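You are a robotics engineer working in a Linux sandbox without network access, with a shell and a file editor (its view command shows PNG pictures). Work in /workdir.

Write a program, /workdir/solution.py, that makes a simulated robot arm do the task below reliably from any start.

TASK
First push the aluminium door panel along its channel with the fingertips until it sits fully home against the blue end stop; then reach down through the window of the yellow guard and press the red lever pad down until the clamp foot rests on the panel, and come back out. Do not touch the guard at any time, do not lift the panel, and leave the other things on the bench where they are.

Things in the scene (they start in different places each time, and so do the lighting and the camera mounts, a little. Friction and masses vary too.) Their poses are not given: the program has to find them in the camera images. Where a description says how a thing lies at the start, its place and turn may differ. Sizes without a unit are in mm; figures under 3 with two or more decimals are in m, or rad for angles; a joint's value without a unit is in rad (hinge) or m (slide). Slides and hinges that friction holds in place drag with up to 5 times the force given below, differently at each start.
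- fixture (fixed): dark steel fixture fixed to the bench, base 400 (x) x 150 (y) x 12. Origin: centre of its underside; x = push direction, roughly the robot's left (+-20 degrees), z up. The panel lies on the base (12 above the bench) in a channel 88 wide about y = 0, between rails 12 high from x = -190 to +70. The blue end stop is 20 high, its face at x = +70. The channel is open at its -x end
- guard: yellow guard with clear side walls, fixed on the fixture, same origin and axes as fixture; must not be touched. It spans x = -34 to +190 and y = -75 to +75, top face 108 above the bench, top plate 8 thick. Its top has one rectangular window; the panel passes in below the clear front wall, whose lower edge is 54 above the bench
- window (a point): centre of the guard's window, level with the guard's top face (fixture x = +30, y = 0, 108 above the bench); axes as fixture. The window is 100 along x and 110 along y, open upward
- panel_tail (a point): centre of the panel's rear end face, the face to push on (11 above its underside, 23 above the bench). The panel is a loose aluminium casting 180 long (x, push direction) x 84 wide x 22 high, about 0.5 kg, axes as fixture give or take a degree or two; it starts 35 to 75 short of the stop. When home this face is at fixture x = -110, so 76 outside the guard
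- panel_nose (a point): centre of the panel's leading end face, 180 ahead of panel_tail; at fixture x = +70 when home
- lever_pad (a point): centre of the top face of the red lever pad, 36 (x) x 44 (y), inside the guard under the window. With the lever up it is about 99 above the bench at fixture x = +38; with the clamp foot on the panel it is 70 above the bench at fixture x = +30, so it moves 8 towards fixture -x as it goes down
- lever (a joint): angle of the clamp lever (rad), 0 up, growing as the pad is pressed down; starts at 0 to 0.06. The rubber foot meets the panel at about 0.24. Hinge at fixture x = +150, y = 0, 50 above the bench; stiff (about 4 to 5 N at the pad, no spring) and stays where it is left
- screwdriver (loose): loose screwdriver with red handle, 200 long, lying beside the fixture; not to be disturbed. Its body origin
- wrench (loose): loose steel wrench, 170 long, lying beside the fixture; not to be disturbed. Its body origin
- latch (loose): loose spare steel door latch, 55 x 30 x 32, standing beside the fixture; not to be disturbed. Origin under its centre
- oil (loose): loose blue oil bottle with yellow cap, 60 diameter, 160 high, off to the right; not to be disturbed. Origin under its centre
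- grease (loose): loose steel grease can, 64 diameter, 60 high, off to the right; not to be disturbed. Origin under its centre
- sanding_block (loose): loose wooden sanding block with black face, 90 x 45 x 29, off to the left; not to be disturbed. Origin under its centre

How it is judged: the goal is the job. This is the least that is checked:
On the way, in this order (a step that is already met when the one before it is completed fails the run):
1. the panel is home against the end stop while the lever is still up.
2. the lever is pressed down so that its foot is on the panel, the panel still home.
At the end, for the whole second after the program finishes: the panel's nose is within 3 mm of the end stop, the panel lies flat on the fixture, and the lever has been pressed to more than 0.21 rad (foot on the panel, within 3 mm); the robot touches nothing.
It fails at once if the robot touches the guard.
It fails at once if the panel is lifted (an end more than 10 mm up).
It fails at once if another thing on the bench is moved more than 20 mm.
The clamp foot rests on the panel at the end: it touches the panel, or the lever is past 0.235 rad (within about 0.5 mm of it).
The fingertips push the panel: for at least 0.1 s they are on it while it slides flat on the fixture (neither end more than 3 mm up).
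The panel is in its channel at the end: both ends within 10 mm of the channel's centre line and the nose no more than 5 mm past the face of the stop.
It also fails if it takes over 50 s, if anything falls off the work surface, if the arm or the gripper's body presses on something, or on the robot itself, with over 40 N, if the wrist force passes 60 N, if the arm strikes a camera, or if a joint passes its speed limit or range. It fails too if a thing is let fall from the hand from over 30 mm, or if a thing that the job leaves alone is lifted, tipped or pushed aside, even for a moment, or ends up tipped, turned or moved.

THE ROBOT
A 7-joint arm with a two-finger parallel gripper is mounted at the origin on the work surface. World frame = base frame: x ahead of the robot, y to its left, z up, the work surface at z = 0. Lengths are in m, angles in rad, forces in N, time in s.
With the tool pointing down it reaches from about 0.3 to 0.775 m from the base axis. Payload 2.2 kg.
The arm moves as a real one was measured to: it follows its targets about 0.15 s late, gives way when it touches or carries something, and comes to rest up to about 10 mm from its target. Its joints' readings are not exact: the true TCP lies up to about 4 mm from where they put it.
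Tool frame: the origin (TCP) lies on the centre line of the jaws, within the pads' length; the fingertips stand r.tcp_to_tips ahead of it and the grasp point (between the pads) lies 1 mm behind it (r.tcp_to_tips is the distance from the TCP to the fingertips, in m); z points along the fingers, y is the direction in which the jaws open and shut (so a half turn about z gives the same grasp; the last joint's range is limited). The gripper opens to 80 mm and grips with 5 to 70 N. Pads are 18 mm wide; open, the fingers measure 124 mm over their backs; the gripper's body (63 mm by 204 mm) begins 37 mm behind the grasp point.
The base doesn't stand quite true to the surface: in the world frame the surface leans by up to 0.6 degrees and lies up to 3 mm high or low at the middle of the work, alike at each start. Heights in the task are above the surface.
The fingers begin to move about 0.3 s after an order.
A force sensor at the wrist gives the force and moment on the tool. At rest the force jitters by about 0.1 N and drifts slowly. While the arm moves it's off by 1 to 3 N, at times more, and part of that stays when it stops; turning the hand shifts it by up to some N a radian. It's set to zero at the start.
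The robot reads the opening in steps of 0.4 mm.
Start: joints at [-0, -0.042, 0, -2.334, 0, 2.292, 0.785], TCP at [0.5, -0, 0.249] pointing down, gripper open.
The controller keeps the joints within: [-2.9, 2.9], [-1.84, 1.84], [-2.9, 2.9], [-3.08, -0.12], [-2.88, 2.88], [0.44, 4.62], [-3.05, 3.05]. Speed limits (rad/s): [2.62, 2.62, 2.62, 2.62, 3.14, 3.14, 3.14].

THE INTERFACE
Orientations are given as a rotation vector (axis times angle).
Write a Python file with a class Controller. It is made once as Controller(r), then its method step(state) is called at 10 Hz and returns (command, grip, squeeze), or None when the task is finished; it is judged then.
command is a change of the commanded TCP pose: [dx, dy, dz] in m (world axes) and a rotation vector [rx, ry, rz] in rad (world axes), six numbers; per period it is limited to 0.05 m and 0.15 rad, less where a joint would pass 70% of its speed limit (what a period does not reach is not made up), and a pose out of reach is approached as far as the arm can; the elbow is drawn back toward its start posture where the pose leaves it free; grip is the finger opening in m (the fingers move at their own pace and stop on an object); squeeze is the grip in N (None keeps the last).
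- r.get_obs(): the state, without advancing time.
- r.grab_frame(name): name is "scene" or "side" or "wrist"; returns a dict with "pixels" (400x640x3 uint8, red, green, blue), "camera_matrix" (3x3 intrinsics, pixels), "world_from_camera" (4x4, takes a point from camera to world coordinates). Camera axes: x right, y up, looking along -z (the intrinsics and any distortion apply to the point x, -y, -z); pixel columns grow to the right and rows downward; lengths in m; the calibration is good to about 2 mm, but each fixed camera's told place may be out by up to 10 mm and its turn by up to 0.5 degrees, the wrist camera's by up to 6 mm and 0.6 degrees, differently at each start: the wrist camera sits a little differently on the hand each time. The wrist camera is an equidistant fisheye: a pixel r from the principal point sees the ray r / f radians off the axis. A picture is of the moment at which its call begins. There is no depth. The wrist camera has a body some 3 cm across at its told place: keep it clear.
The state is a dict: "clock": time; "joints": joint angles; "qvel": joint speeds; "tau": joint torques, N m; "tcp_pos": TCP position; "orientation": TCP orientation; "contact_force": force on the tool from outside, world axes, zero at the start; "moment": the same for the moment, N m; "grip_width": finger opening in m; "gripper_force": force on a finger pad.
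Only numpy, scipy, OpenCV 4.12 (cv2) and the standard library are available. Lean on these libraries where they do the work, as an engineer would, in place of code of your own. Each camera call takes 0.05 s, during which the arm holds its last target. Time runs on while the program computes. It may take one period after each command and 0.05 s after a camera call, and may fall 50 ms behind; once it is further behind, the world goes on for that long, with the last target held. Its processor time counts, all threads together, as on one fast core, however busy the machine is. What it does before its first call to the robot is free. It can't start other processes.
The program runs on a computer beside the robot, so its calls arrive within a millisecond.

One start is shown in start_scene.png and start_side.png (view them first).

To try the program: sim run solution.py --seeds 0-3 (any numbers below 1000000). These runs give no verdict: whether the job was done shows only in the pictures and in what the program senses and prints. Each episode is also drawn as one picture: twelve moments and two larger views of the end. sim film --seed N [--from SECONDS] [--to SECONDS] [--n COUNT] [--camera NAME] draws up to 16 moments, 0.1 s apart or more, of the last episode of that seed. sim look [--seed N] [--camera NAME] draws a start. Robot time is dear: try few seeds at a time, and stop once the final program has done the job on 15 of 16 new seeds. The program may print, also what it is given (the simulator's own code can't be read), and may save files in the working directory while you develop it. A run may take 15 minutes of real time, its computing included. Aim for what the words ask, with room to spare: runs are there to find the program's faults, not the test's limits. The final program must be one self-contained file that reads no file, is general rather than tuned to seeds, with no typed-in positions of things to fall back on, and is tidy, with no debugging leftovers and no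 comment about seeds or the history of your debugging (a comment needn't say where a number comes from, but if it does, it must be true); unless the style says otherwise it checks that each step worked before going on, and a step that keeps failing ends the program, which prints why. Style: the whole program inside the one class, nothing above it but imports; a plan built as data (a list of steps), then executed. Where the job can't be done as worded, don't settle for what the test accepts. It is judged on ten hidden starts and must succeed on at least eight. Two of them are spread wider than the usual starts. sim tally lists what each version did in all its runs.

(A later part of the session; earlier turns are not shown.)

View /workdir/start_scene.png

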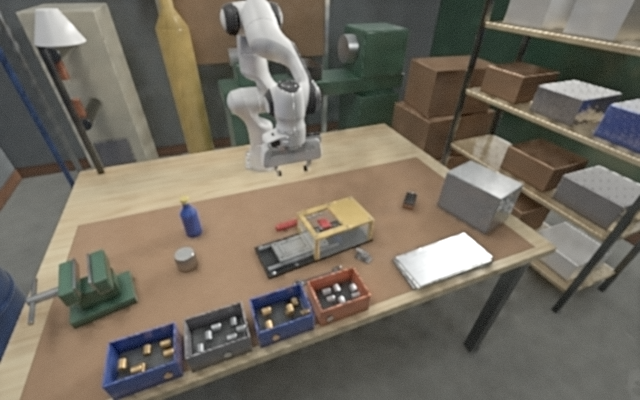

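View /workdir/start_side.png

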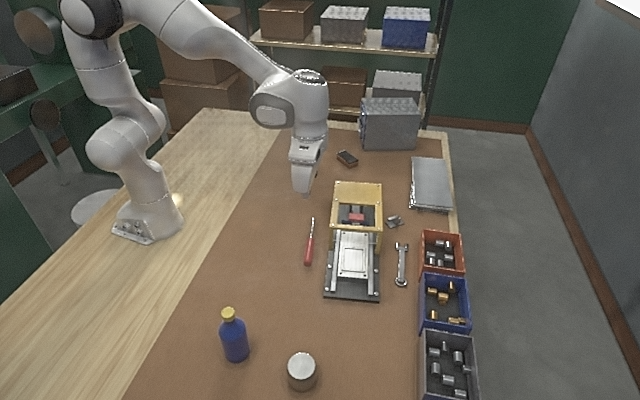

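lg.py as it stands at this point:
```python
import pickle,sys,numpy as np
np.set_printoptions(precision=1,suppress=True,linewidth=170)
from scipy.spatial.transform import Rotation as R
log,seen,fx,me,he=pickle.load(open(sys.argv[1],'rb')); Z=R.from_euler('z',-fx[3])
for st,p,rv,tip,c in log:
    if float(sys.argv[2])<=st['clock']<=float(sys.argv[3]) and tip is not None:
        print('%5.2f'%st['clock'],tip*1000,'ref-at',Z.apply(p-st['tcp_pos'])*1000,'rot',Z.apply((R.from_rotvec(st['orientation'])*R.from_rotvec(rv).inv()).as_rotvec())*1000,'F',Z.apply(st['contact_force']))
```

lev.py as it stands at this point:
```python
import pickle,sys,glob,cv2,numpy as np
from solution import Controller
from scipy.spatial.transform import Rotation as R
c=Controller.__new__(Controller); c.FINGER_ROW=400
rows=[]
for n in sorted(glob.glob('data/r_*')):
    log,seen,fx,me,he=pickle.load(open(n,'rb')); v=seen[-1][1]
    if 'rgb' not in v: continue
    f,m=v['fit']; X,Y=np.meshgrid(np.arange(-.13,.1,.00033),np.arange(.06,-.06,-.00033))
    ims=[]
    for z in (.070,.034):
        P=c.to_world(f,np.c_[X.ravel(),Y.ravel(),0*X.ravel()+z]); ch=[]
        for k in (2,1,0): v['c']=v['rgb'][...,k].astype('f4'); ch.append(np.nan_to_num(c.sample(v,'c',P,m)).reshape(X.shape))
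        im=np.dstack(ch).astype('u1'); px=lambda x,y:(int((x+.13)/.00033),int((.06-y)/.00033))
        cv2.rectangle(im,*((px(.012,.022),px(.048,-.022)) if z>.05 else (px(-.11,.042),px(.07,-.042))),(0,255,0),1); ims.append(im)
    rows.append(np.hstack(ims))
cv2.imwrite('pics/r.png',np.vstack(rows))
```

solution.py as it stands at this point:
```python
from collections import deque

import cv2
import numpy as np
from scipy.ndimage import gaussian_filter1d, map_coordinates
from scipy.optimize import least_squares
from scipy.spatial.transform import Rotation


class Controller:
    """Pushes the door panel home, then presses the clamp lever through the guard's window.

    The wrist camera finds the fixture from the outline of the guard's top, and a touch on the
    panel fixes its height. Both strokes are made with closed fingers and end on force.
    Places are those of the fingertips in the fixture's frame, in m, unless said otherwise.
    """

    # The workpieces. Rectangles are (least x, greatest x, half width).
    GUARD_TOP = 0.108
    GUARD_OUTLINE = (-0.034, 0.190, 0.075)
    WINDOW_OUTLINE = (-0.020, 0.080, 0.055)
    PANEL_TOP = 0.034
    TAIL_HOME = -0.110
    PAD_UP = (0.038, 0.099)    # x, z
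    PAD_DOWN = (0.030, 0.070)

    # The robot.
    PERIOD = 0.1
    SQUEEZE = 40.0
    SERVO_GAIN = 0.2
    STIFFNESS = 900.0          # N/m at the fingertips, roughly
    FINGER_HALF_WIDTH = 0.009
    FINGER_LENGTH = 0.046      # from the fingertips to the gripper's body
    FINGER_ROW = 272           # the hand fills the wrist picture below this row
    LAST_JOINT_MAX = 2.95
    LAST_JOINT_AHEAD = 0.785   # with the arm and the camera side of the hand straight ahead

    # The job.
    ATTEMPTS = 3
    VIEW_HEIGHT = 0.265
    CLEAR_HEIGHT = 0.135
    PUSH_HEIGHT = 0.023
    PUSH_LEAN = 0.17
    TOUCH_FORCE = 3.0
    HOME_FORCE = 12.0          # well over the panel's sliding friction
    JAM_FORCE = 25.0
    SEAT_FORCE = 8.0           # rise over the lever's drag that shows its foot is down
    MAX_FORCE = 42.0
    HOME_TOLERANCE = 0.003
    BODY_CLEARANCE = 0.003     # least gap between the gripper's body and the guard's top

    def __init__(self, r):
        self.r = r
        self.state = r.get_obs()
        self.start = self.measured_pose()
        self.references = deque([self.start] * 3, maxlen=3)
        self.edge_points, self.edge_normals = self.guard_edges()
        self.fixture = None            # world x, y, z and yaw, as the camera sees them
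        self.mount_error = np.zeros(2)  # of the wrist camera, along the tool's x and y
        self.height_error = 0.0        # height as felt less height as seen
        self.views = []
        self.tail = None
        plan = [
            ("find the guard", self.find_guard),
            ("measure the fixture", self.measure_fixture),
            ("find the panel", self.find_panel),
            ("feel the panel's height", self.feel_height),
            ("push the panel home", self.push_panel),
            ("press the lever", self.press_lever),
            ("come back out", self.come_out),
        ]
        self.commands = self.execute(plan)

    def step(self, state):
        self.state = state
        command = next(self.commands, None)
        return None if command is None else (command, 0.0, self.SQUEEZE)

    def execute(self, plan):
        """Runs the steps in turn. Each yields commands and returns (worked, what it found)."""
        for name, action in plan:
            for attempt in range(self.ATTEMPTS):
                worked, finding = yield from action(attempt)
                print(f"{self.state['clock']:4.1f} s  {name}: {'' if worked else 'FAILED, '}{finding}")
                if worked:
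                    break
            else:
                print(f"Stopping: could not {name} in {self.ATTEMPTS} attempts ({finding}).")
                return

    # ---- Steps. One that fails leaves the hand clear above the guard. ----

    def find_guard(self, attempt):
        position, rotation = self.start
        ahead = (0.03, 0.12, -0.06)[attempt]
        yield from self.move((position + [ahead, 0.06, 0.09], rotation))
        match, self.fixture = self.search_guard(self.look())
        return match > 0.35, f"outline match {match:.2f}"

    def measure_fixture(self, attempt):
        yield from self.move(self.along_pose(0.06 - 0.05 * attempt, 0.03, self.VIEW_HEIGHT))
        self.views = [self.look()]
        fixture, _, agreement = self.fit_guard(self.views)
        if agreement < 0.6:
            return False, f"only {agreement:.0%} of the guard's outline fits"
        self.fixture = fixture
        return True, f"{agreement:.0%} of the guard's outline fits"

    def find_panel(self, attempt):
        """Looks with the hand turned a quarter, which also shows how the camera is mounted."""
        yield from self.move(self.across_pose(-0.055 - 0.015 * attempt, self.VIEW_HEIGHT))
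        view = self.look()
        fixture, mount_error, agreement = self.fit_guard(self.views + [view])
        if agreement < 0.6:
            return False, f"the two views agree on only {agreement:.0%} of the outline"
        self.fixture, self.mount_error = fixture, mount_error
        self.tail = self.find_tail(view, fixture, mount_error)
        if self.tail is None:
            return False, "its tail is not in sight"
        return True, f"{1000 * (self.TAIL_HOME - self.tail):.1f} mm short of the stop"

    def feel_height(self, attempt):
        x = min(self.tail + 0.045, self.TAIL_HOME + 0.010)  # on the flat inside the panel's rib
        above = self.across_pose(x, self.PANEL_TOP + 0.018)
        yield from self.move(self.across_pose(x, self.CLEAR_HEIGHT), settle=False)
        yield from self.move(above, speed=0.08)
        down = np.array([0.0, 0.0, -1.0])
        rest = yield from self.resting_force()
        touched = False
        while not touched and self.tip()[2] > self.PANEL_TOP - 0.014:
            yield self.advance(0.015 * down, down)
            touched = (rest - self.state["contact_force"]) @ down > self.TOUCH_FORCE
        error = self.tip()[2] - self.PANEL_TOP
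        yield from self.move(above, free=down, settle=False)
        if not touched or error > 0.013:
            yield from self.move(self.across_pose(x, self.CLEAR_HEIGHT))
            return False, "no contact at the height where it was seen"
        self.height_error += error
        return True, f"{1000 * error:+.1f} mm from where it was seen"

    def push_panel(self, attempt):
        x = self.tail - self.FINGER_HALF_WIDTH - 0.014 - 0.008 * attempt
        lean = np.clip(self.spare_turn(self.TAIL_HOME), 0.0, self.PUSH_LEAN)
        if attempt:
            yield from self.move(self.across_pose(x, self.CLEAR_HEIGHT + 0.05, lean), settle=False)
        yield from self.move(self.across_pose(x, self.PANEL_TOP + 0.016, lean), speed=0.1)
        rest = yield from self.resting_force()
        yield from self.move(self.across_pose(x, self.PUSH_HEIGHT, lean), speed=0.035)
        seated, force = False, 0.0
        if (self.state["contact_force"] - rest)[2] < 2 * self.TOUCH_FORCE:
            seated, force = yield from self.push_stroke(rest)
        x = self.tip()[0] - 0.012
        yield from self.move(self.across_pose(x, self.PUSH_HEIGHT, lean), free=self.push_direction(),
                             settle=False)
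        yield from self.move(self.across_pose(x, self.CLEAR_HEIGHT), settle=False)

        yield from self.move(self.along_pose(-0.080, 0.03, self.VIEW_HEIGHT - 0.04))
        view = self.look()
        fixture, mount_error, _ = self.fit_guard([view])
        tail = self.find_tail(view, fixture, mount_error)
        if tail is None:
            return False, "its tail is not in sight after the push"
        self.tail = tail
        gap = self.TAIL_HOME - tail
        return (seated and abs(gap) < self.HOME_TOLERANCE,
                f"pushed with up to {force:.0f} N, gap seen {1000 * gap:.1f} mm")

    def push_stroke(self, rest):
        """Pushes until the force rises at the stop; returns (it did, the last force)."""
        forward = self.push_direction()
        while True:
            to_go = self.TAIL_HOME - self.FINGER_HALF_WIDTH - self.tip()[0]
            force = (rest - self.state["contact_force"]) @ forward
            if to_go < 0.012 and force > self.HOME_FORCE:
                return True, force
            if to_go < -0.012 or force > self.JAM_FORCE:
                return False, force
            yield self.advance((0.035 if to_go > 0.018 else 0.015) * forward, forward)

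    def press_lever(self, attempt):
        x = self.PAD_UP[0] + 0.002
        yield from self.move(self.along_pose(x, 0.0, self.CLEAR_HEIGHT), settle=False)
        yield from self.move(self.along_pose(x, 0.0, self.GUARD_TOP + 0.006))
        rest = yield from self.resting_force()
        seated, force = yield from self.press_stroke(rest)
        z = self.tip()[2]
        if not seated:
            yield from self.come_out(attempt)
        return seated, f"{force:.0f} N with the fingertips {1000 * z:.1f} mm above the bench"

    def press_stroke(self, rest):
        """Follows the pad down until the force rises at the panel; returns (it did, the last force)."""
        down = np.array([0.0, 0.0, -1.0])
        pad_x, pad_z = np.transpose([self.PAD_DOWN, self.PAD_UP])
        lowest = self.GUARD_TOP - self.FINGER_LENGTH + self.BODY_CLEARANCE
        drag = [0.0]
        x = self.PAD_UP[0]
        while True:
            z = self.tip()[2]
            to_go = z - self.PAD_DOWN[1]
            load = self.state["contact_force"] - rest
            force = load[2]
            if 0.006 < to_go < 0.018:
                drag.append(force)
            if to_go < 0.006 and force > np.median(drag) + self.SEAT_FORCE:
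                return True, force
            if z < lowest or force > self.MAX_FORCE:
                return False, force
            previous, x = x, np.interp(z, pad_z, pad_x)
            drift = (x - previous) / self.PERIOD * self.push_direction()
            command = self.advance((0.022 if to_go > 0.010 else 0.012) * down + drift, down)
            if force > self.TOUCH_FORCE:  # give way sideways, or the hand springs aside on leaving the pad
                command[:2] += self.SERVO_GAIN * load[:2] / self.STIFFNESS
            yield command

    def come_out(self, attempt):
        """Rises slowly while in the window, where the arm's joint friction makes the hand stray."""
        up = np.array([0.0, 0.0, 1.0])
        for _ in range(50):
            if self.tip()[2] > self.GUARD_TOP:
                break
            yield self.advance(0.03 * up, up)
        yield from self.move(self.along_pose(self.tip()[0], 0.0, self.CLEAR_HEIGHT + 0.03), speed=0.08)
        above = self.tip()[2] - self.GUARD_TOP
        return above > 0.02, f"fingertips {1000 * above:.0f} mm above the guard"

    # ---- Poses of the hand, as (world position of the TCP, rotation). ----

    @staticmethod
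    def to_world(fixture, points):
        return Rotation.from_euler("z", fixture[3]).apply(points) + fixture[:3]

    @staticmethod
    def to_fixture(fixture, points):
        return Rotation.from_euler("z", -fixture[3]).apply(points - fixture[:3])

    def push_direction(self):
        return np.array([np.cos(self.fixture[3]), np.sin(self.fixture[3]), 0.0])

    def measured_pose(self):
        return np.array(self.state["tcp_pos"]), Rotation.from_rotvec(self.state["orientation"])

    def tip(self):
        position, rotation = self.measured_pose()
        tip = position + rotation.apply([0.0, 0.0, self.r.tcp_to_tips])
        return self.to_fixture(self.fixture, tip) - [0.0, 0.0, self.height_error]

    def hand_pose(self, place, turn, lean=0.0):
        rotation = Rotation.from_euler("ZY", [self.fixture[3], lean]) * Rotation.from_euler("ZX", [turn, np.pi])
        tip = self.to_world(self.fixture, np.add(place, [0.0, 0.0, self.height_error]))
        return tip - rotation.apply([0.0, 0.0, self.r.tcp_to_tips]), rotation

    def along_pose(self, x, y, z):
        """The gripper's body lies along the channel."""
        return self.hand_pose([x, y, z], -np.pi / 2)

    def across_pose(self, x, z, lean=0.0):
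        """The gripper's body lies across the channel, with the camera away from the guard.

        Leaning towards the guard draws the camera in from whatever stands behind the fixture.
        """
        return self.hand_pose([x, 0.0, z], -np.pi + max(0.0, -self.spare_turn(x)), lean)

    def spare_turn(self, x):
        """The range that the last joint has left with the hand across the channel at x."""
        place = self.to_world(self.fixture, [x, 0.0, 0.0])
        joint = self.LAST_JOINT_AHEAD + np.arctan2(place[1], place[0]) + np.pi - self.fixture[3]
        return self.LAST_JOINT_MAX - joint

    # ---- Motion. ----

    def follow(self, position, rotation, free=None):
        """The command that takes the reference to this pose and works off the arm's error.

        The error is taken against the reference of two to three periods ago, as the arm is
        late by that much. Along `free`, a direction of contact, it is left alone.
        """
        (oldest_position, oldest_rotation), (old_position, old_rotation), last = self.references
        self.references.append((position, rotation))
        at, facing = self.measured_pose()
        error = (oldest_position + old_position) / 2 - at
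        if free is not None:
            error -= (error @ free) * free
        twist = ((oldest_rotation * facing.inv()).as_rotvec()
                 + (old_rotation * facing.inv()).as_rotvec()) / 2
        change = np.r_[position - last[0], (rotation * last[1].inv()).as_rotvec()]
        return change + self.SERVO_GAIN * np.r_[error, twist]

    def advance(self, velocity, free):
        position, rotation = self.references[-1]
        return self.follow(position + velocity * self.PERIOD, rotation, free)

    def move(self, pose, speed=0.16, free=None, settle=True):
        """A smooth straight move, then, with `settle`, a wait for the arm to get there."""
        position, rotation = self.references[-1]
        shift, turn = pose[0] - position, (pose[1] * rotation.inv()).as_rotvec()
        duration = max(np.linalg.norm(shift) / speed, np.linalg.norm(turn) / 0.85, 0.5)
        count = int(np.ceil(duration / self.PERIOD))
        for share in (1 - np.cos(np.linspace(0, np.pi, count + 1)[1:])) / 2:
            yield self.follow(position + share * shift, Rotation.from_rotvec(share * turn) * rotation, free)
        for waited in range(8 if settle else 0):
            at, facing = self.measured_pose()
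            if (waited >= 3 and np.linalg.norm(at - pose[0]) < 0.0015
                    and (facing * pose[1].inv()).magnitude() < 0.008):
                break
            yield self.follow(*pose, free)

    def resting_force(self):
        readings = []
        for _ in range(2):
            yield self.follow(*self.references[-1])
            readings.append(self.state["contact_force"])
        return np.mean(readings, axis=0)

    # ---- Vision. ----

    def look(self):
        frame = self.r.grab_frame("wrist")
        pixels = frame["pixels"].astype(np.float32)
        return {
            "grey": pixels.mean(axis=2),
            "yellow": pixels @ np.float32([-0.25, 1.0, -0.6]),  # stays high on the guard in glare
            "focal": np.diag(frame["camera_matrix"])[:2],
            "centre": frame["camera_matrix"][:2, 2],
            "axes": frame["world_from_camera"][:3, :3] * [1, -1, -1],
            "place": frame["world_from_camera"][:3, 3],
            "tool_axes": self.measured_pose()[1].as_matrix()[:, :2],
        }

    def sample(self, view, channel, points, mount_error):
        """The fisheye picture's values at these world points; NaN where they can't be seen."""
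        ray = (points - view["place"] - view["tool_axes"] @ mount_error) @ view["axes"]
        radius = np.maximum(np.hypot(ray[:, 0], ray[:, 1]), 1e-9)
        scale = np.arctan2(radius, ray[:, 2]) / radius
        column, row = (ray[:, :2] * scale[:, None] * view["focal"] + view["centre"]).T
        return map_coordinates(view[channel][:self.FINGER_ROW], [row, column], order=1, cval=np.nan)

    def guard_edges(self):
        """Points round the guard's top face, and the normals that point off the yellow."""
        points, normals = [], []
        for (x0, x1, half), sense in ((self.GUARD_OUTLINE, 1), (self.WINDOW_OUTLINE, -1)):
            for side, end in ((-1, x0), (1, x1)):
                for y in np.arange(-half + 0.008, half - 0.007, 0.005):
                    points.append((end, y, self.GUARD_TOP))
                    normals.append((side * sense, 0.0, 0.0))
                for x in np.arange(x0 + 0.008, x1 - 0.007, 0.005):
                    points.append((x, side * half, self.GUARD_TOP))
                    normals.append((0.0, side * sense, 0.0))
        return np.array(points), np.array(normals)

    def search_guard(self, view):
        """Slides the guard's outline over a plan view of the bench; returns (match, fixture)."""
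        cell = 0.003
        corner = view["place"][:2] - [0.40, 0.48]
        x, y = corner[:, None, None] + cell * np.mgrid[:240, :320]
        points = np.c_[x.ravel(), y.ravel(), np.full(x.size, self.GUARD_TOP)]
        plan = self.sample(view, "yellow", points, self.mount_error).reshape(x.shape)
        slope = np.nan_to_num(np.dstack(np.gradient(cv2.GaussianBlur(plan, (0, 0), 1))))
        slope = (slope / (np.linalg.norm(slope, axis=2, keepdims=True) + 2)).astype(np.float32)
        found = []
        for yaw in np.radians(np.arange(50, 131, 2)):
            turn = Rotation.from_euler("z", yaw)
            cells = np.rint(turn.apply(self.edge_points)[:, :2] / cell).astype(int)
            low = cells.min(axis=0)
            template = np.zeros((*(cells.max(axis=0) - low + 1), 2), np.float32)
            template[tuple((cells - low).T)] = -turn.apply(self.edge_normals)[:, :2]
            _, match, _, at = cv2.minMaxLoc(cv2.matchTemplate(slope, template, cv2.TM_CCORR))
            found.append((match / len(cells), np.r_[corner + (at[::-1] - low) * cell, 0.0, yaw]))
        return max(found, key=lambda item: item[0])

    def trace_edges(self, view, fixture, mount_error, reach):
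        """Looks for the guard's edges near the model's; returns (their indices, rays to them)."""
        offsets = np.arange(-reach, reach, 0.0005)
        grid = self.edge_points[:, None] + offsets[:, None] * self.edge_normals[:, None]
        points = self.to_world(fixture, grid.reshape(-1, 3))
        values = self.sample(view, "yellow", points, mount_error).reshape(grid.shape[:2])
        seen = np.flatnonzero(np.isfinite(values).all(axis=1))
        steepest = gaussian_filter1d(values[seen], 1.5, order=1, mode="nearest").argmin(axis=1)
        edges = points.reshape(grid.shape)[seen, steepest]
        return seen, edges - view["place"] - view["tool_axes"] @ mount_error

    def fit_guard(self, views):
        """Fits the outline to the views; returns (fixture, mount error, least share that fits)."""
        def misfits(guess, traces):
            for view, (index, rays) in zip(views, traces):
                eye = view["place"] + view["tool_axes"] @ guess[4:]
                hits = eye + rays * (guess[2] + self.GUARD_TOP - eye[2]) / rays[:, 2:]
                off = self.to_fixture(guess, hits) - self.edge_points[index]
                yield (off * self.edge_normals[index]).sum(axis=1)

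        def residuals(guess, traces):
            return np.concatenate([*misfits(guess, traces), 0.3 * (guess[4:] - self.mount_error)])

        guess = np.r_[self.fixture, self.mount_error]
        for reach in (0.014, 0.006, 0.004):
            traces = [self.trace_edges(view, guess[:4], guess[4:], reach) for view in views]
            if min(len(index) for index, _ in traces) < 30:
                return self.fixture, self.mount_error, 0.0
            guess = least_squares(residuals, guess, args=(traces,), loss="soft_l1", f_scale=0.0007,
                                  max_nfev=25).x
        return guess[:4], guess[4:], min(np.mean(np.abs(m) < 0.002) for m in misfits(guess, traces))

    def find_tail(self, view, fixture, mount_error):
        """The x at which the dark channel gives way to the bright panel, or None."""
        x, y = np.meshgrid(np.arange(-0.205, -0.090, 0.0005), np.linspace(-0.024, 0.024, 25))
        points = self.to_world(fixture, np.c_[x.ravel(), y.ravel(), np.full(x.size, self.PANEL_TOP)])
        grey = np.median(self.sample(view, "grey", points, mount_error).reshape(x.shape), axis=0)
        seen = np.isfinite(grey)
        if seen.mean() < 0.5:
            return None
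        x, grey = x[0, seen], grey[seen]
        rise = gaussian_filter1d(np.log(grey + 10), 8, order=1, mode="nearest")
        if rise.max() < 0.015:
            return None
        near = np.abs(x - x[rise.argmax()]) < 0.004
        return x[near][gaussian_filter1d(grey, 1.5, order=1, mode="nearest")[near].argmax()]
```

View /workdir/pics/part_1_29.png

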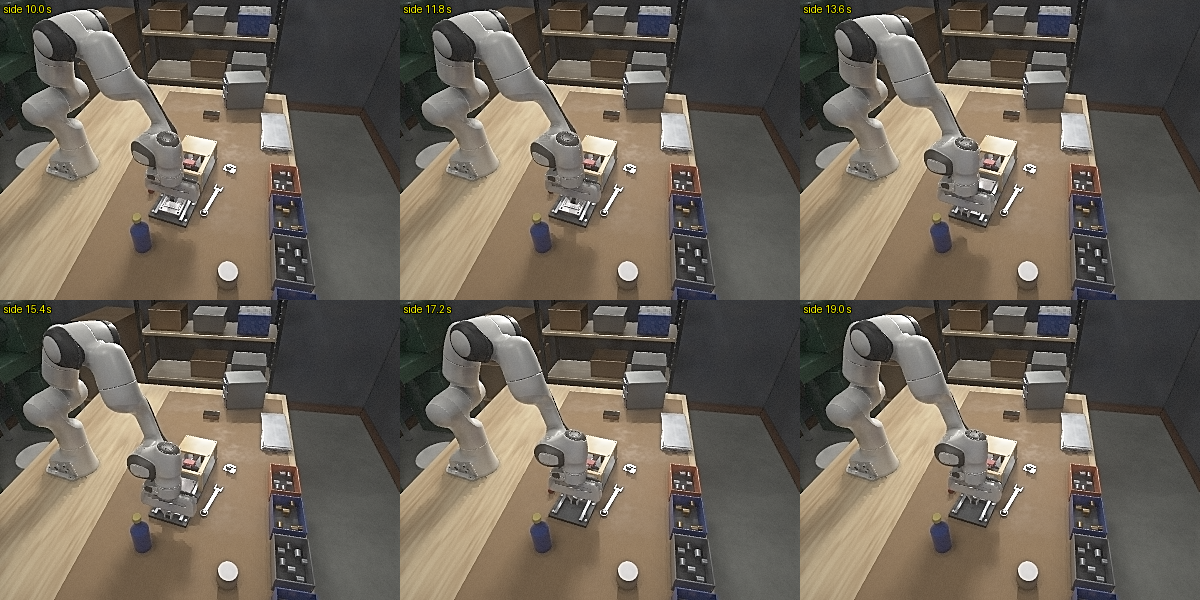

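```bash
cd /workdir; python3 - <<'E'
s=open('solution.py').read()
def rep(a,b):
    global s
    assert s.count(a)==1,a
    s=s.replace(a,b)
def between(a,b,new):
    global s
    i=s.index(a); j=s.index(b,i); s=s[:i]+new+s[j:]
rep("(0.03, 0.12, -0.06)[attempt]","(0.01, 0.09, -0.07)[attempt]")
rep("return match > 0.35,","return match > self.MIN_MATCH,")
between("        fixture, _, agreement = self.fit_guard(self.views)\n","    def find_panel",'''        match, fixture = self.search_guard(self.views[0])
        if match < self.MIN_MATCH:
            return False, f"outline match only {match:.2f}"
        self.fixture = fixture
        self.fixture, _, agreement = self.fit_guard(self.views)
        return agreement > self.MIN_AGREEMENT, f"{agreement:.0%} of the guard's outline fits"

''')
rep("        if agreement < 0.6:","        if agreement < self.MIN_AGREEMENT:")
rep("    ATTEMPTS = 3\n","""    ATTEMPTS = 3
    MIN_MATCH = 0.35
    MIN_AGREEMENT = 0.6
""")
rep("    PERIOD = 0.1\n","    UP = np.array([0.0, 0.0, 1.0])\n    PERIOD = 0.1\n")
between("        above = self.across_pose(x, self.PANEL_TOP + 0.018)","        self.height_error += error",'''        yield from self.move(self.across_pose(x, self.CLEAR_HEIGHT), settle=False)
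        yield from self.move(self.across_pose(x, self.PANEL_TOP + 0.018), speed=0.08)
        touched = yield from self.lower(self.PANEL_TOP - 0.014, 0.015)
        error = self.tip()[2] - self.PANEL_TOP
        yield from self.move(self.across_pose(x, self.PANEL_TOP + error + 0.030), speed=0.06,
                             free=self.UP, settle=False)
        if not touched or error > 0.013:
            yield from self.move(self.across_pose(x, self.CLEAR_HEIGHT))
            return False, "no contact at the height where it was seen"
''')
between("        rest = yield from self.resting_force()\n        yield from self.move(self.across_pose(x, self.PUSH_HEIGHT","        yield from self.move(self.across_pose(x, self.CLEAR_HEIGHT), settle=False)\n\n",'''        blocked = yield from self.lower(self.PANEL_TOP - 0.004, 0.025)
        seated, force = False, 0.0
        if not blocked:
            yield from self.move(self.across_pose(x, self.PUSH_HEIGHT, lean))
            seated, force = yield from self.push_stroke()
            x = self.tip()[0] - 0.020
            yield from self.move(self.across_pose(x, self.PUSH_HEIGHT, lean), speed=0.05,
                                 free=self.push_direction(), settle=False)
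''')
rep('''        gap = self.TAIL_HOME - tail
''','''        if blocked:
            return False, "the way down behind the panel was blocked"
        gap = self.TAIL_HOME - tail
''')
rep('''        fixture, mount_error, _ = self.fit_guard([view])
        tail = self.find_tail(view, fixture, mount_error)
        if tail is None:
            return False, "its tail is not in sight after the push"''','''        fixture, mount_error, agreement = self.fit_guard([view])
        tail = self.find_tail(view, fixture, mount_error)
        if tail is None or agreement < self.MIN_AGREEMENT:
            return False, "its tail could not be measured after the push"''')
rep("self.along_pose(-0.080, 0.03,","self.along_pose(-0.080 + 0.02 * attempt, 0.03,")
rep("push_stroke(self, rest):","push_stroke(self):")
rep("        forward = self.push_direction()\n","        forward = self.push_direction()\n        rest = yield from self.resting_force()\n")
rep('''        rest = yield from self.resting_force()
        seated, force = yield from self.press_stroke(rest)''','''        seated, force = yield from self.press_stroke()''')
rep("press_stroke(self, rest):","press_stroke(self):")
rep("        down = np.array([0.0, 0.0, -1.0])\n        pad_x","        rest = yield from self.resting_force()\n        pad_x")
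rep("self.advance((0.022 if to_go > 0.010 else 0.012) * down + drift, down)","self.advance(drift - (0.022 if to_go > 0.010 else 0.012) * self.UP, self.UP)")
rep("        up = np.array([0.0, 0.0, 1.0])\n","")
rep("self.advance(0.03 * up, up)","self.advance(0.03 * self.UP, self.UP)")
rep('''    def resting_force(self):''','''    def lower(self, height, speed):
        """Lowers the fingertips until they touch or reach the height; returns whether they touched."""
        rest = yield from self.resting_force()
        while self.tip()[2] > height:
            yield self.advance(-speed * self.UP, self.UP)
            if (self.state["contact_force"] - rest)[2] > self.TOUCH_FORCE:
                return True
        return False

    def resting_force(self):''')
rep('''    def move(self, pose, speed=0.16, free=None, settle=True):''','''    def move(self, pose, speed=0.16, free=None, settle=True):''')
rep("    def advance(self, velocity, free):\n","    def advance(self, velocity, free):\n")
open('solution.py','w').write(s)
E
cat solution.py devtail.py > dev.py; cat >> dev.py <<'E'
    def push_panel(s,attempt):
        if not attempt: s.tail+=0.03
        return (yield from super().push_panel(attempt))
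E
sim run dev.py --seeds 25; cat solution.py devtail.py > dev.py; sim run dev.py --seeds 50,34
```

```text
seed 25: ran (44.47 s, 0.32 s of it while the program computed)
  peaks (forces smoothed over 0.04 s; joint_speed as a share of its limit): {'wrist_N': 18.71, 'joint_speed': 0.44}
  printed:
     1.5 s  find the guard: outline match 0.76
     3.3 s  measure the fixture: 97% of the guard's outline fits
     6.2 s  find the panel: 76.0 mm short of the stop
    11.4 s  feel the panel's height: -0.3 mm from where it was seen
    17.1 s  push the panel home: FAILED, the way down behind the panel was blocked
    32.1 s  push the panel home: pushed with up to 13 N, gap seen -0.0 mm
    38.0 s  press the lever: 15 N with the fingertips 68.7 mm above the bench
    41.7 s  come back out: fingertips 59 mm above the guard
    final tail -0.1094999999999999
    data/r_527_-101.pkl [ 0.527 -0.101  0.003  1.482] [0.0026 0.0034] q7max 2.28 body clr 6.6 stray [9.4 6.6]
seed 25 drawn, picture: /workdir/pics/film_9_25.png
1 run
seed 50: ran (36.27 s, 0.27 s of it while the program computed)
  peaks (forces smoothed over 0.04 s; joint_speed as a share of its limit): {'wrist_N': 19.42, 'joint_speed': 0.39}
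  printed:
     1.5 s  find the guard: outline match 0.74
     4.0 s  measure the fixture: 99% of the guard's outline fits
     6.9 s  find the panel: 66.5 mm short of the stop
    12.0 s  feel the panel's height: -0.1 mm from where it was seen
    23.8 s  push the panel home: pushed with up to 12 N, gap seen 1.0 mm
    29.9 s  press the lever: 16 N with the fingertips 68.6 mm above the bench
    33.6 s  come back out: fingertips 59 mm above the guard
    final tail -0.1104999999999999
    data/r_583_237.pkl [0.583 0.237 0.002 1.894] [ 0.0013 -0.0031] q7max 2.42 body clr 6.5 stray [9.5 8.3]
seed 34: ran (35.78 s, 0.28 s of it while the program computed)
  peaks (forces smoothed over 0.04 s; joint_speed as a share of its limit): {'wrist_N': 21.54, 'joint_speed': 0.37}
  printed:
     1.5 s  find the guard: outline match 0.51
     3.8 s  measure the fixture: 99% of the guard's outline fits
     6.7 s  find the panel: 56.0 mm short of the stop
    12.2 s  feel the panel's height: -1.1 mm from where it was seen
    23.4 s  push the panel home: pushed with up to 13 N, gap seen 1.5 mm
    29.4 s  press the lever: 17 N with the fingertips 69.2 mm above the bench
    33.1 s  come back out: fingertips 60 mm above the guard
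    final tail -0.1119999999999999
    data/r_420_138.pkl [0.42  0.138 0.002 1.679] [0.0044 0.0004] q7max 2.65 body clr 6.9 stray [9.1 6.4]
seed 34 drawn, picture: /workdir/pics/film_11_34.png
seed 50 drawn, picture: /workdir/pics/film_11_50.png
2 run
```

```bash
cd /workdir; sed -i "s#sorted(glob.glob('data/r_\*'))#sys.argv[1:]#" lev.py; python3 lev.py data/r_420_138.pkl data/r_583_237.pkl; python3 lg.py data/r_420_138.pkl 11.5 21 | awk 'NR%3==0'; cat solution.py
```

View /workdir/pics/r.png

```text
11.72 [-121.    -0.1   33. ] ref-at [-0.   0.1  7.7] rot [-2.3 -0.2  0.1] F [0.2 1.3 2.9]
12.03 [-121.4   -6.3   37.7] ref-at [ 0.4  6.2 23.4] rot [-16.3   0.7  -0.1] F [-0.4 -0.6 -1. ]
12.32 [-121.5   -9.3   57.1] ref-at [-12.    9.1   4.3] rot [-22.3 -31.4   0.2] F [ 0.6 -0.6  0.5]
12.62 [-138.8   -1.    58.7] ref-at [-36.5   0.9  -6.1] rot [  -7.2 -112.5    5.9] F [0.6 0.1 0.4]
12.93 [-182.6    7.3   57.9] ref-at [-6.1 -7.3 -8. ] rot [  5.9 -43.3   5.6] F [-0.  -0.6  0.1]
13.22 [-185.8    5.3   53.6] ref-at [-3.2 -5.2 -3.6] rot [10.5 -3.7  3.4] F [ 0.4 -0.3  0.1]
13.53 [-188.3    1.7   50.8] ref-at [-0.7 -1.6 -0.8] rot [11.4  5.  -1. ] F [-0.1 -0.5  0.3]
13.82 [-189.2    0.9   50.2] ref-at [ 0.2 -0.8 -0.2] rot [11.7  6.3 -1.7] F [-0.2 -0.3 -0. ]
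14.12 [-189.1    0.3   49.7] ref-at [ 0.1 -0.2 -7.2] rot [ 8.3  5.5 -1. ] F [ 0.7 -0.1  0.2]
14.43 [-188.9    1.    41.8] ref-at [-0.1 -1.  -6.8] rot [4.2 2.6 1.3] F [-0.2 -0.2 -0.4]
14.72 [-189.3    0.5   34.5] ref-at [ 0.3 -0.5 -7. ] rot [0.7 1.4 2.4] F [0.3 0.3 0.1]
15.03 [-189.6    0.2   27.1] ref-at [ 0.6 -0.2 -2.8] rot [-0.1  0.9  3.2] F [ 0.2 -0.3 -0.3]
15.32 [-189.7   -0.6   23.9] ref-at [ 0.7  0.6 -0.9] rot [-0.5  2.1  4.8] F [-0.1 -0.2 -0.4]
15.62 [-189.5   -0.5   23.2] ref-at [ 0.5  0.5 -0.2] rot [-0.2  3.4  6. ] F [ 0.2 -0.3 -0. ]
15.93 [-189.2   -0.5   23.1] ref-at [ 3.7  0.5 -0.1] rot [-0.7  2.5  0.4] F [ 0.3 -0.1  0.1]
16.23 [-184.4   -1.5   22.8] ref-at [9.4 1.5 0.2] rot [-1.3  0.8  1.9] F [-0.3 -0.7  0.1]
16.52 [-174.4   -3.1   22.5] ref-at [9.9 3.1 0.5] rot [-3.4  1.2  4.4] F [-0.4 -0.6  0.3]
16.82 [-164.7   -2.8   21.8] ref-at [10.7  2.8  1.2] rot [-3.9  1.8  2.7] F [-0.8 -0.7  1.4]
17.12 [-154.3   -1.9   20.9] ref-at [10.8  1.8  2.1] rot [-3.6  1.4  1.1] F [-1.2 -0.   1.4]
17.43 [-144.    -1.7   20.3] ref-at [11.   1.7  2.7] rot [-4.9  0.8  1.1] F [-1.2 -0.3  1.7]
17.73 [-133.7   -1.9   20. ] ref-at [9.2 1.9 3. ] rot [-7.1 -0.   1.7] F [-1.5 -0.1  1.7]
18.02 [-125.7   -1.6   20. ] ref-at [5.7 1.5 3. ] rot [-9.  -1.3  1.5] F [-0.8 -0.  -0.6]
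18.32 [-123.5   -0.9   20.3] ref-at [8.  0.9 2.7] rot [-8.6 -0.9 -0.6] F [-3.4 -1.3 -2.2]
18.62 [-123.4   -0.2   21.5] ref-at [12.4  0.2  1.5] rot [-3.9  1.6 -4.1] F [-6.6 -1.7 -2.2]
18.93 [-123.1   -0.2   23.3] ref-at [16.6  0.1 -0.3] rot [-1.3  2.9 -5.5] F [-10.3  -2.4  -2.2]
19.23 [-122.9   -0.1   23.7] ref-at [12.4  0.1 -0.7] rot [-0.5  3.2 -5.9] F [-13.4  -2.8  -1.8]
19.52 [-123.4   -0.    23.7] ref-at [-7.9  0.  -0.7] rot [-0.4  3.6 -6.8] F [-4.  -1.1 -2.3]
19.82 [-133.1    1.3   23.6] ref-at [-9.9 -1.2 -0.6] rot [  3.4   4.  -11.8] F [ 0.  -1.3  0.5]
20.12 [-145.3    1.5   25.1] ref-at [ 1.9 -1.4 32.5] rot [ 5.9 54.8 -7.7] F [-0.2 -0.  -0.7]
20.43 [-144.5   -9.1   61.1] ref-at [ 0.8  9.1 57.5] rot [-9.7 90.5 -6.7] F [ 2.2 -0.5 -0.9]
20.73 [-146.    -3.9  131.3] ref-at [3.3 4.1 4.3] rot [ -4.5  19.1 -16.4] F [ 0.6 -0.6  0.3]
from collections import deque

import cv2
import numpy as np
from scipy.ndimage import gaussian_filter1d, map_coordinates
from scipy.optimize import least_squares
from scipy.spatial.transform import Rotation


class Controller:
    """Pushes the door panel home, then presses the clamp lever through the guard's window.

    The wrist camera finds the fixture from the outline of the guard's top, and a touch on the
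    panel fixes its height. Both strokes are made with closed fingers and end on force.
    Places are those of the fingertips in the fixture's frame, in m, unless said otherwise.
    """

    # The workpieces. Rectangles are (least x, greatest x, half width).
    GUARD_TOP = 0.108
    GUARD_OUTLINE = (-0.034, 0.190, 0.075)
    WINDOW_OUTLINE = (-0.020, 0.080, 0.055)
    PANEL_TOP = 0.034
    TAIL_HOME = -0.110
    PAD_UP = (0.038, 0.099)    # x, z
    PAD_DOWN = (0.030, 0.070)

    # The robot.
    UP = np.array([0.0, 0.0, 1.0])
    PERIOD = 0.1
    SQUEEZE = 40.0
    SERVO_GAIN = 0.2
    STIFFNESS = 900.0          # N/m at the fingertips, roughly
    FINGER_HALF_WIDTH = 0.009
    FINGER_LENGTH = 0.046      # from the fingertips to the gripper's body
    FINGER_ROW = 272           # the hand fills the wrist picture below this row
    LAST_JOINT_MAX = 2.95
    LAST_JOINT_AHEAD = 0.785   # with the arm and the camera side of the hand straight ahead

    # The job.
    ATTEMPTS = 3
    MIN_MATCH = 0.35
    MIN_AGREEMENT = 0.6
    VIEW_HEIGHT = 0.265
    CLEAR_HEIGHT = 0.135
    PUSH_HEIGHT = 0.023
    PUSH_LEAN = 0.17
    TOUCH_FORCE = 3.0
    HOME_FORCE = 12.0          # well over the panel's sliding friction
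    JAM_FORCE = 25.0
    SEAT_FORCE = 8.0           # rise over the lever's drag that shows its foot is down
    MAX_FORCE = 42.0
    HOME_TOLERANCE = 0.003
    BODY_CLEARANCE = 0.003     # least gap between the gripper's body and the guard's top

    def __init__(self, r):
        self.r = r
        self.state = r.get_obs()
        self.start = self.measured_pose()
        self.references = deque([self.start] * 3, maxlen=3)
        self.edge_points, self.edge_normals = self.guard_edges()
        self.fixture = None            # world x, y, z and yaw, as the camera sees them
        self.mount_error = np.zeros(2)  # of the wrist camera, along the tool's x and y
        self.height_error = 0.0        # height as felt less height as seen
        self.views = []
        self.tail = None
        plan = [
            ("find the guard", self.find_guard),
            ("measure the fixture", self.measure_fixture),
            ("find the panel", self.find_panel),
            ("feel the panel's height", self.feel_height),
            ("push the panel home", self.push_panel),
            ("press the lever", self.press_lever),
            ("come back out", self.come_out),
        ]
        self.commands = self.execute(plan)

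    def step(self, state):
        self.state = state
        command = next(self.commands, None)
        return None if command is None else (command, 0.0, self.SQUEEZE)

    def execute(self, plan):
        """Runs the steps in turn. Each yields commands and returns (worked, what it found)."""
        for name, action in plan:
            for attempt in range(self.ATTEMPTS):
                worked, finding = yield from action(attempt)
                print(f"{self.state['clock']:4.1f} s  {name}: {'' if worked else 'FAILED, '}{finding}")
                if worked:
                    break
            else:
                print(f"Stopping: could not {name} in {self.ATTEMPTS} attempts ({finding}).")
                return

    # ---- Steps. One that fails leaves the hand clear above the guard. ----

    def find_guard(self, attempt):
        position, rotation = self.start
        ahead = (0.01, 0.09, -0.07)[attempt]
        yield from self.move((position + [ahead, 0.06, 0.09], rotation))
        match, self.fixture = self.search_guard(self.look())
        return match > self.MIN_MATCH, f"outline match {match:.2f}"

    def measure_fixture(self, attempt):
        yield from self.move(self.along_pose(0.06 - 0.05 * attempt, 0.03, self.VIEW_HEIGHT))
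        self.views = [self.look()]
        match, fixture = self.search_guard(self.views[0])
        if match < self.MIN_MATCH:
            return False, f"outline match only {match:.2f}"
        self.fixture = fixture
        self.fixture, _, agreement = self.fit_guard(self.views)
        return agreement > self.MIN_AGREEMENT, f"{agreement:.0%} of the guard's outline fits"

    def find_panel(self, attempt):
        """Looks with the hand turned a quarter, which also shows how the camera is mounted."""
        yield from self.move(self.across_pose(-0.055 - 0.015 * attempt, self.VIEW_HEIGHT))
        view = self.look()
        fixture, mount_error, agreement = self.fit_guard(self.views + [view])
        if agreement < self.MIN_AGREEMENT:
            return False, f"the two views agree on only {agreement:.0%} of the outline"
        self.fixture, self.mount_error = fixture, mount_error
        self.tail = self.find_tail(view, fixture, mount_error)
        if self.tail is None:
            return False, "its tail is not in sight"
        return True, f"{1000 * (self.TAIL_HOME - self.tail):.1f} mm short of the stop"

    def feel_height(self, attempt):
        x = min(self.tail + 0.045, self.TAIL_HOME + 0.010)  # on the flat inside the panel's rib
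        yield from self.move(self.across_pose(x, self.CLEAR_HEIGHT), settle=False)
        yield from self.move(self.across_pose(x, self.PANEL_TOP + 0.018), speed=0.08)
        touched = yield from self.lower(self.PANEL_TOP - 0.014, 0.015)
        error = self.tip()[2] - self.PANEL_TOP
        yield from self.move(self.across_pose(x, self.PANEL_TOP + error + 0.030), speed=0.06,
                             free=self.UP, settle=False)
        if not touched or error > 0.013:
            yield from self.move(self.across_pose(x, self.CLEAR_HEIGHT))
            return False, "no contact at the height where it was seen"
        self.height_error += error
        return True, f"{1000 * error:+.1f} mm from where it was seen"

    def push_panel(self, attempt):
        x = self.tail - self.FINGER_HALF_WIDTH - 0.014 - 0.008 * attempt
        lean = np.clip(self.spare_turn(self.TAIL_HOME), 0.0, self.PUSH_LEAN)
        if attempt:
            yield from self.move(self.across_pose(x, self.CLEAR_HEIGHT + 0.05, lean), settle=False)
        yield from self.move(self.across_pose(x, self.PANEL_TOP + 0.016, lean), speed=0.1)
        blocked = yield from self.lower(self.PANEL_TOP - 0.004, 0.025)
        seated, force = False, 0.0
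        if not blocked:
            yield from self.move(self.across_pose(x, self.PUSH_HEIGHT, lean))
            seated, force = yield from self.push_stroke()
            x = self.tip()[0] - 0.020
            yield from self.move(self.across_pose(x, self.PUSH_HEIGHT, lean), speed=0.05,
                                 free=self.push_direction(), settle=False)
        yield from self.move(self.across_pose(x, self.CLEAR_HEIGHT), settle=False)

        yield from self.move(self.along_pose(-0.080 + 0.02 * attempt, 0.03, self.VIEW_HEIGHT - 0.04))
        view = self.look()
        fixture, mount_error, agreement = self.fit_guard([view])
        tail = self.find_tail(view, fixture, mount_error)
        if tail is None or agreement < self.MIN_AGREEMENT:
            return False, "its tail could not be measured after the push"
        self.tail = tail
        if blocked:
            return False, "the way down behind the panel was blocked"
        gap = self.TAIL_HOME - tail
        return (seated and abs(gap) < self.HOME_TOLERANCE,
                f"pushed with up to {force:.0f} N, gap seen {1000 * gap:.1f} mm")

    def push_stroke(self):
        """Pushes until the force rises at the stop; returns (it did, the last force)."""
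        forward = self.push_direction()
        rest = yield from self.resting_force()
        while True:
            to_go = self.TAIL_HOME - self.FINGER_HALF_WIDTH - self.tip()[0]
            force = (rest - self.state["contact_force"]) @ forward
            if to_go < 0.012 and force > self.HOME_FORCE:
                return True, force
            if to_go < -0.012 or force > self.JAM_FORCE:
                return False, force
            yield self.advance((0.035 if to_go > 0.018 else 0.015) * forward, forward)

    def press_lever(self, attempt):
        x = self.PAD_UP[0] + 0.002
        yield from self.move(self.along_pose(x, 0.0, self.CLEAR_HEIGHT), settle=False)
        yield from self.move(self.along_pose(x, 0.0, self.GUARD_TOP + 0.006))
        seated, force = yield from self.press_stroke()
        z = self.tip()[2]
        if not seated:
            yield from self.come_out(attempt)
        return seated, f"{force:.0f} N with the fingertips {1000 * z:.1f} mm above the bench"

    def press_stroke(self):
        """Follows the pad down until the force rises at the panel; returns (it did, the last force)."""
        rest = yield from self.resting_force()
        pad_x, pad_z = np.transpose([self.PAD_DOWN, self.PAD_UP])
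        lowest = self.GUARD_TOP - self.FINGER_LENGTH + self.BODY_CLEARANCE
        drag = [0.0]
        x = self.PAD_UP[0]
        while True:
            z = self.tip()[2]
            to_go = z - self.PAD_DOWN[1]
            load = self.state["contact_force"] - rest
            force = load[2]
            if 0.006 < to_go < 0.018:
                drag.append(force)
            if to_go < 0.006 and force > np.median(drag) + self.SEAT_FORCE:
                return True, force
            if z < lowest or force > self.MAX_FORCE:
                return False, force
            previous, x = x, np.interp(z, pad_z, pad_x)
            drift = (x - previous) / self.PERIOD * self.push_direction()
            command = self.advance(drift - (0.022 if to_go > 0.010 else 0.012) * self.UP, self.UP)
            if force > self.TOUCH_FORCE:  # give way sideways, or the hand springs aside on leaving the pad
                command[:2] += self.SERVO_GAIN * load[:2] / self.STIFFNESS
            yield command

    def come_out(self, attempt):
        """Rises slowly while in the window, where the arm's joint friction makes the hand stray."""
        for _ in range(50):
            if self.tip()[2] > self.GUARD_TOP:
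                break
            yield self.advance(0.03 * self.UP, self.UP)
        yield from self.move(self.along_pose(self.tip()[0], 0.0, self.CLEAR_HEIGHT + 0.03), speed=0.08)
        above = self.tip()[2] - self.GUARD_TOP
        return above > 0.02, f"fingertips {1000 * above:.0f} mm above the guard"

    # ---- Poses of the hand, as (world position of the TCP, rotation). ----

    @staticmethod
    def to_world(fixture, points):
        return Rotation.from_euler("z", fixture[3]).apply(points) + fixture[:3]

    @staticmethod
    def to_fixture(fixture, points):
        return Rotation.from_euler("z", -fixture[3]).apply(points - fixture[:3])

    def push_direction(self):
        return np.array([np.cos(self.fixture[3]), np.sin(self.fixture[3]), 0.0])

    def measured_pose(self):
        return np.array(self.state["tcp_pos"]), Rotation.from_rotvec(self.state["orientation"])

    def tip(self):
        position, rotation = self.measured_pose()
        tip = position + rotation.apply([0.0, 0.0, self.r.tcp_to_tips])
        return self.to_fixture(self.fixture, tip) - [0.0, 0.0, self.height_error]

    def hand_pose(self, place, turn, lean=0.0):
        rotation = Rotation.from_euler("ZY", [self.fixture[3], lean]) * Rotation.from_euler("ZX", [turn, np.pi])
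        tip = self.to_world(self.fixture, np.add(place, [0.0, 0.0, self.height_error]))
        return tip - rotation.apply([0.0, 0.0, self.r.tcp_to_tips]), rotation

    def along_pose(self, x, y, z):
        """The gripper's body lies along the channel."""
        return self.hand_pose([x, y, z], -np.pi / 2)

    def across_pose(self, x, z, lean=0.0):
        """The gripper's body lies across the channel, with the camera away from the guard.

        Leaning towards the guard draws the camera in from whatever stands behind the fixture.
        """
        return self.hand_pose([x, 0.0, z], -np.pi + max(0.0, -self.spare_turn(x)), lean)

    def spare_turn(self, x):
        """The range that the last joint has left with the hand across the channel at x."""
        place = self.to_world(self.fixture, [x, 0.0, 0.0])
        joint = self.LAST_JOINT_AHEAD + np.arctan2(place[1], place[0]) + np.pi - self.fixture[3]
        return self.LAST_JOINT_MAX - joint

    # ---- Motion. ----

    def follow(self, position, rotation, free=None):
        """The command that takes the reference to this pose and works off the arm's error.

        The error is taken against the reference of two to three periods ago, as the arm is
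        late by that much. Along `free`, a direction of contact, it is left alone.
        """
        (oldest_position, oldest_rotation), (old_position, old_rotation), last = self.references
        self.references.append((position, rotation))
        at, facing = self.measured_pose()
        error = (oldest_position + old_position) / 2 - at
        if free is not None:
            error -= (error @ free) * free
        twist = ((oldest_rotation * facing.inv()).as_rotvec()
                 + (old_rotation * facing.inv()).as_rotvec()) / 2
        change = np.r_[position - last[0], (rotation * last[1].inv()).as_rotvec()]
        return change + self.SERVO_GAIN * np.r_[error, twist]

    def advance(self, velocity, free):
        position, rotation = self.references[-1]
        return self.follow(position + velocity * self.PERIOD, rotation, free)

    def move(self, pose, speed=0.16, free=None, settle=True):
        """A smooth straight move, then, with `settle`, a wait for the arm to get there."""
        position, rotation = self.references[-1]
        shift, turn = pose[0] - position, (pose[1] * rotation.inv()).as_rotvec()
        duration = max(np.linalg.norm(shift) / speed, np.linalg.norm(turn) / 0.85, 0.5)
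        count = int(np.ceil(duration / self.PERIOD))
        for share in (1 - np.cos(np.linspace(0, np.pi, count + 1)[1:])) / 2:
            yield self.follow(position + share * shift, Rotation.from_rotvec(share * turn) * rotation, free)
        for waited in range(8 if settle else 0):
            at, facing = self.measured_pose()
            if (waited >= 3 and np.linalg.norm(at - pose[0]) < 0.0015
                    and (facing * pose[1].inv()).magnitude() < 0.008):
                break
            yield self.follow(*pose, free)

    def lower(self, height, speed):
        """Lowers the fingertips until they touch or reach the height; returns whether they touched."""
        rest = yield from self.resting_force()
        while self.tip()[2] > height:
            yield self.advance(-speed * self.UP, self.UP)
            if (self.state["contact_force"] - rest)[2] > self.TOUCH_FORCE:
                return True
        return False

    def resting_force(self):
        readings = []
        for _ in range(2):
            yield self.follow(*self.references[-1])
            readings.append(self.state["contact_force"])
        return np.mean(readings, axis=0)

    # ---- Vision. ----

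    def look(self):
        frame = self.r.grab_frame("wrist")
        pixels = frame["pixels"].astype(np.float32)
        return {
            "grey": pixels.mean(axis=2),
            "yellow": pixels @ np.float32([-0.25, 1.0, -0.6]),  # stays high on the guard in glare
            "focal": np.diag(frame["camera_matrix"])[:2],
            "centre": frame["camera_matrix"][:2, 2],
            "axes": frame["world_from_camera"][:3, :3] * [1, -1, -1],
            "place": frame["world_from_camera"][:3, 3],
            "tool_axes": self.measured_pose()[1].as_matrix()[:, :2],
        }

    def sample(self, view, channel, points, mount_error):
        """The fisheye picture's values at these world points; NaN where they can't be seen."""
        ray = (points - view["place"] - view["tool_axes"] @ mount_error) @ view["axes"]
        radius = np.maximum(np.hypot(ray[:, 0], ray[:, 1]), 1e-9)
        scale = np.arctan2(radius, ray[:, 2]) / radius
        column, row = (ray[:, :2] * scale[:, None] * view["focal"] + view["centre"]).T
        return map_coordinates(view[channel][:self.FINGER_ROW], [row, column], order=1, cval=np.nan)

    def guard_edges(self):
        """Points round the guard's top face, and the normals that point off the yellow."""
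        points, normals = [], []
        for (x0, x1, half), sense in ((self.GUARD_OUTLINE, 1), (self.WINDOW_OUTLINE, -1)):
            for side, end in ((-1, x0), (1, x1)):
                for y in np.arange(-half + 0.008, half - 0.007, 0.005):
                    points.append((end, y, self.GUARD_TOP))
                    normals.append((side * sense, 0.0, 0.0))
                for x in np.arange(x0 + 0.008, x1 - 0.007, 0.005):
                    points.append((x, side * half, self.GUARD_TOP))
                    normals.append((0.0, side * sense, 0.0))
        return np.array(points), np.array(normals)

    def search_guard(self, view):
        """Slides the guard's outline over a plan view of the bench; returns (match, fixture)."""
        cell = 0.003
        corner = view["place"][:2] - [0.40, 0.48]
        x, y = corner[:, None, None] + cell * np.mgrid[:240, :320]
        points = np.c_[x.ravel(), y.ravel(), np.full(x.size, self.GUARD_TOP)]
        plan = self.sample(view, "yellow", points, self.mount_error).reshape(x.shape)
        slope = np.nan_to_num(np.dstack(np.gradient(cv2.GaussianBlur(plan, (0, 0), 1))))
        slope = (slope / (np.linalg.norm(slope, axis=2, keepdims=True) + 2)).astype(np.float32)
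        found = []
        for yaw in np.radians(np.arange(50, 131, 2)):
            turn = Rotation.from_euler("z", yaw)
            cells = np.rint(turn.apply(self.edge_points)[:, :2] / cell).astype(int)
            low = cells.min(axis=0)
            template = np.zeros((*(cells.max(axis=0) - low + 1), 2), np.float32)
            template[tuple((cells - low).T)] = -turn.apply(self.edge_normals)[:, :2]
            _, match, _, at = cv2.minMaxLoc(cv2.matchTemplate(slope, template, cv2.TM_CCORR))
            found.append((match / len(cells), np.r_[corner + (at[::-1] - low) * cell, 0.0, yaw]))
        return max(found, key=lambda item: item[0])

    def trace_edges(self, view, fixture, mount_error, reach):
        """Looks for the guard's edges near the model's; returns (their indices, rays to them)."""
        offsets = np.arange(-reach, reach, 0.0005)
        grid = self.edge_points[:, None] + offsets[:, None] * self.edge_normals[:, None]
        points = self.to_world(fixture, grid.reshape(-1, 3))
        values = self.sample(view, "yellow", points, mount_error).reshape(grid.shape[:2])
        seen = np.flatnonzero(np.isfinite(values).all(axis=1))
        steepest = gaussian_filter1d(values[seen], 1.5, order=1, mode="nearest").argmin(axis=1)
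        edges = points.reshape(grid.shape)[seen, steepest]
        return seen, edges - view["place"] - view["tool_axes"] @ mount_error

    def fit_guard(self, views):
        """Fits the outline to the views; returns (fixture, mount error, least share that fits)."""
        def misfits(guess, traces):
            for view, (index, rays) in zip(views, traces):
                eye = view["place"] + view["tool_axes"] @ guess[4:]
                hits = eye + rays * (guess[2] + self.GUARD_TOP - eye[2]) / rays[:, 2:]
                off = self.to_fixture(guess, hits) - self.edge_points[index]
                yield (off * self.edge_normals[index]).sum(axis=1)

        def residuals(guess, traces):
            return np.concatenate([*misfits(guess, traces), 0.3 * (guess[4:] - self.mount_error)])

        guess = np.r_[self.fixture, self.mount_error]
        for reach in (0.014, 0.006, 0.004):
            traces = [self.trace_edges(view, guess[:4], guess[4:], reach) for view in views]
            if min(len(index) for index, _ in traces) < 30:
                return self.fixture, self.mount_error, 0.0
            guess = least_squares(residuals, guess, args=(traces,), loss="soft_l1", f_scale=0.0007,
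                                  max_nfev=25).x
        return guess[:4], guess[4:], min(np.mean(np.abs(m) < 0.002) for m in misfits(guess, traces))

    def find_tail(self, view, fixture, mount_error):
        """The x at which the dark channel gives way to the bright panel, or None."""
        x, y = np.meshgrid(np.arange(-0.205, -0.090, 0.0005), np.linspace(-0.024, 0.024, 25))
        points = self.to_world(fixture, np.c_[x.ravel(), y.ravel(), np.full(x.size, self.PANEL_TOP)])
        grey = np.median(self.sample(view, "grey", points, mount_error).reshape(x.shape), axis=0)
        seen = np.isfinite(grey)
        if seen.mean() < 0.5:
            return None
        x, grey = x[0, seen], grey[seen]
        rise = gaussian_filter1d(np.log(grey + 10), 8, order=1, mode="nearest")
        if rise.max() < 0.015:
            return None
        near = np.abs(x - x[rise.argmax()]) < 0.004
        return x[near][gaussian_filter1d(grey, 1.5, order=1, mode="nearest")[near].argmax()]
```

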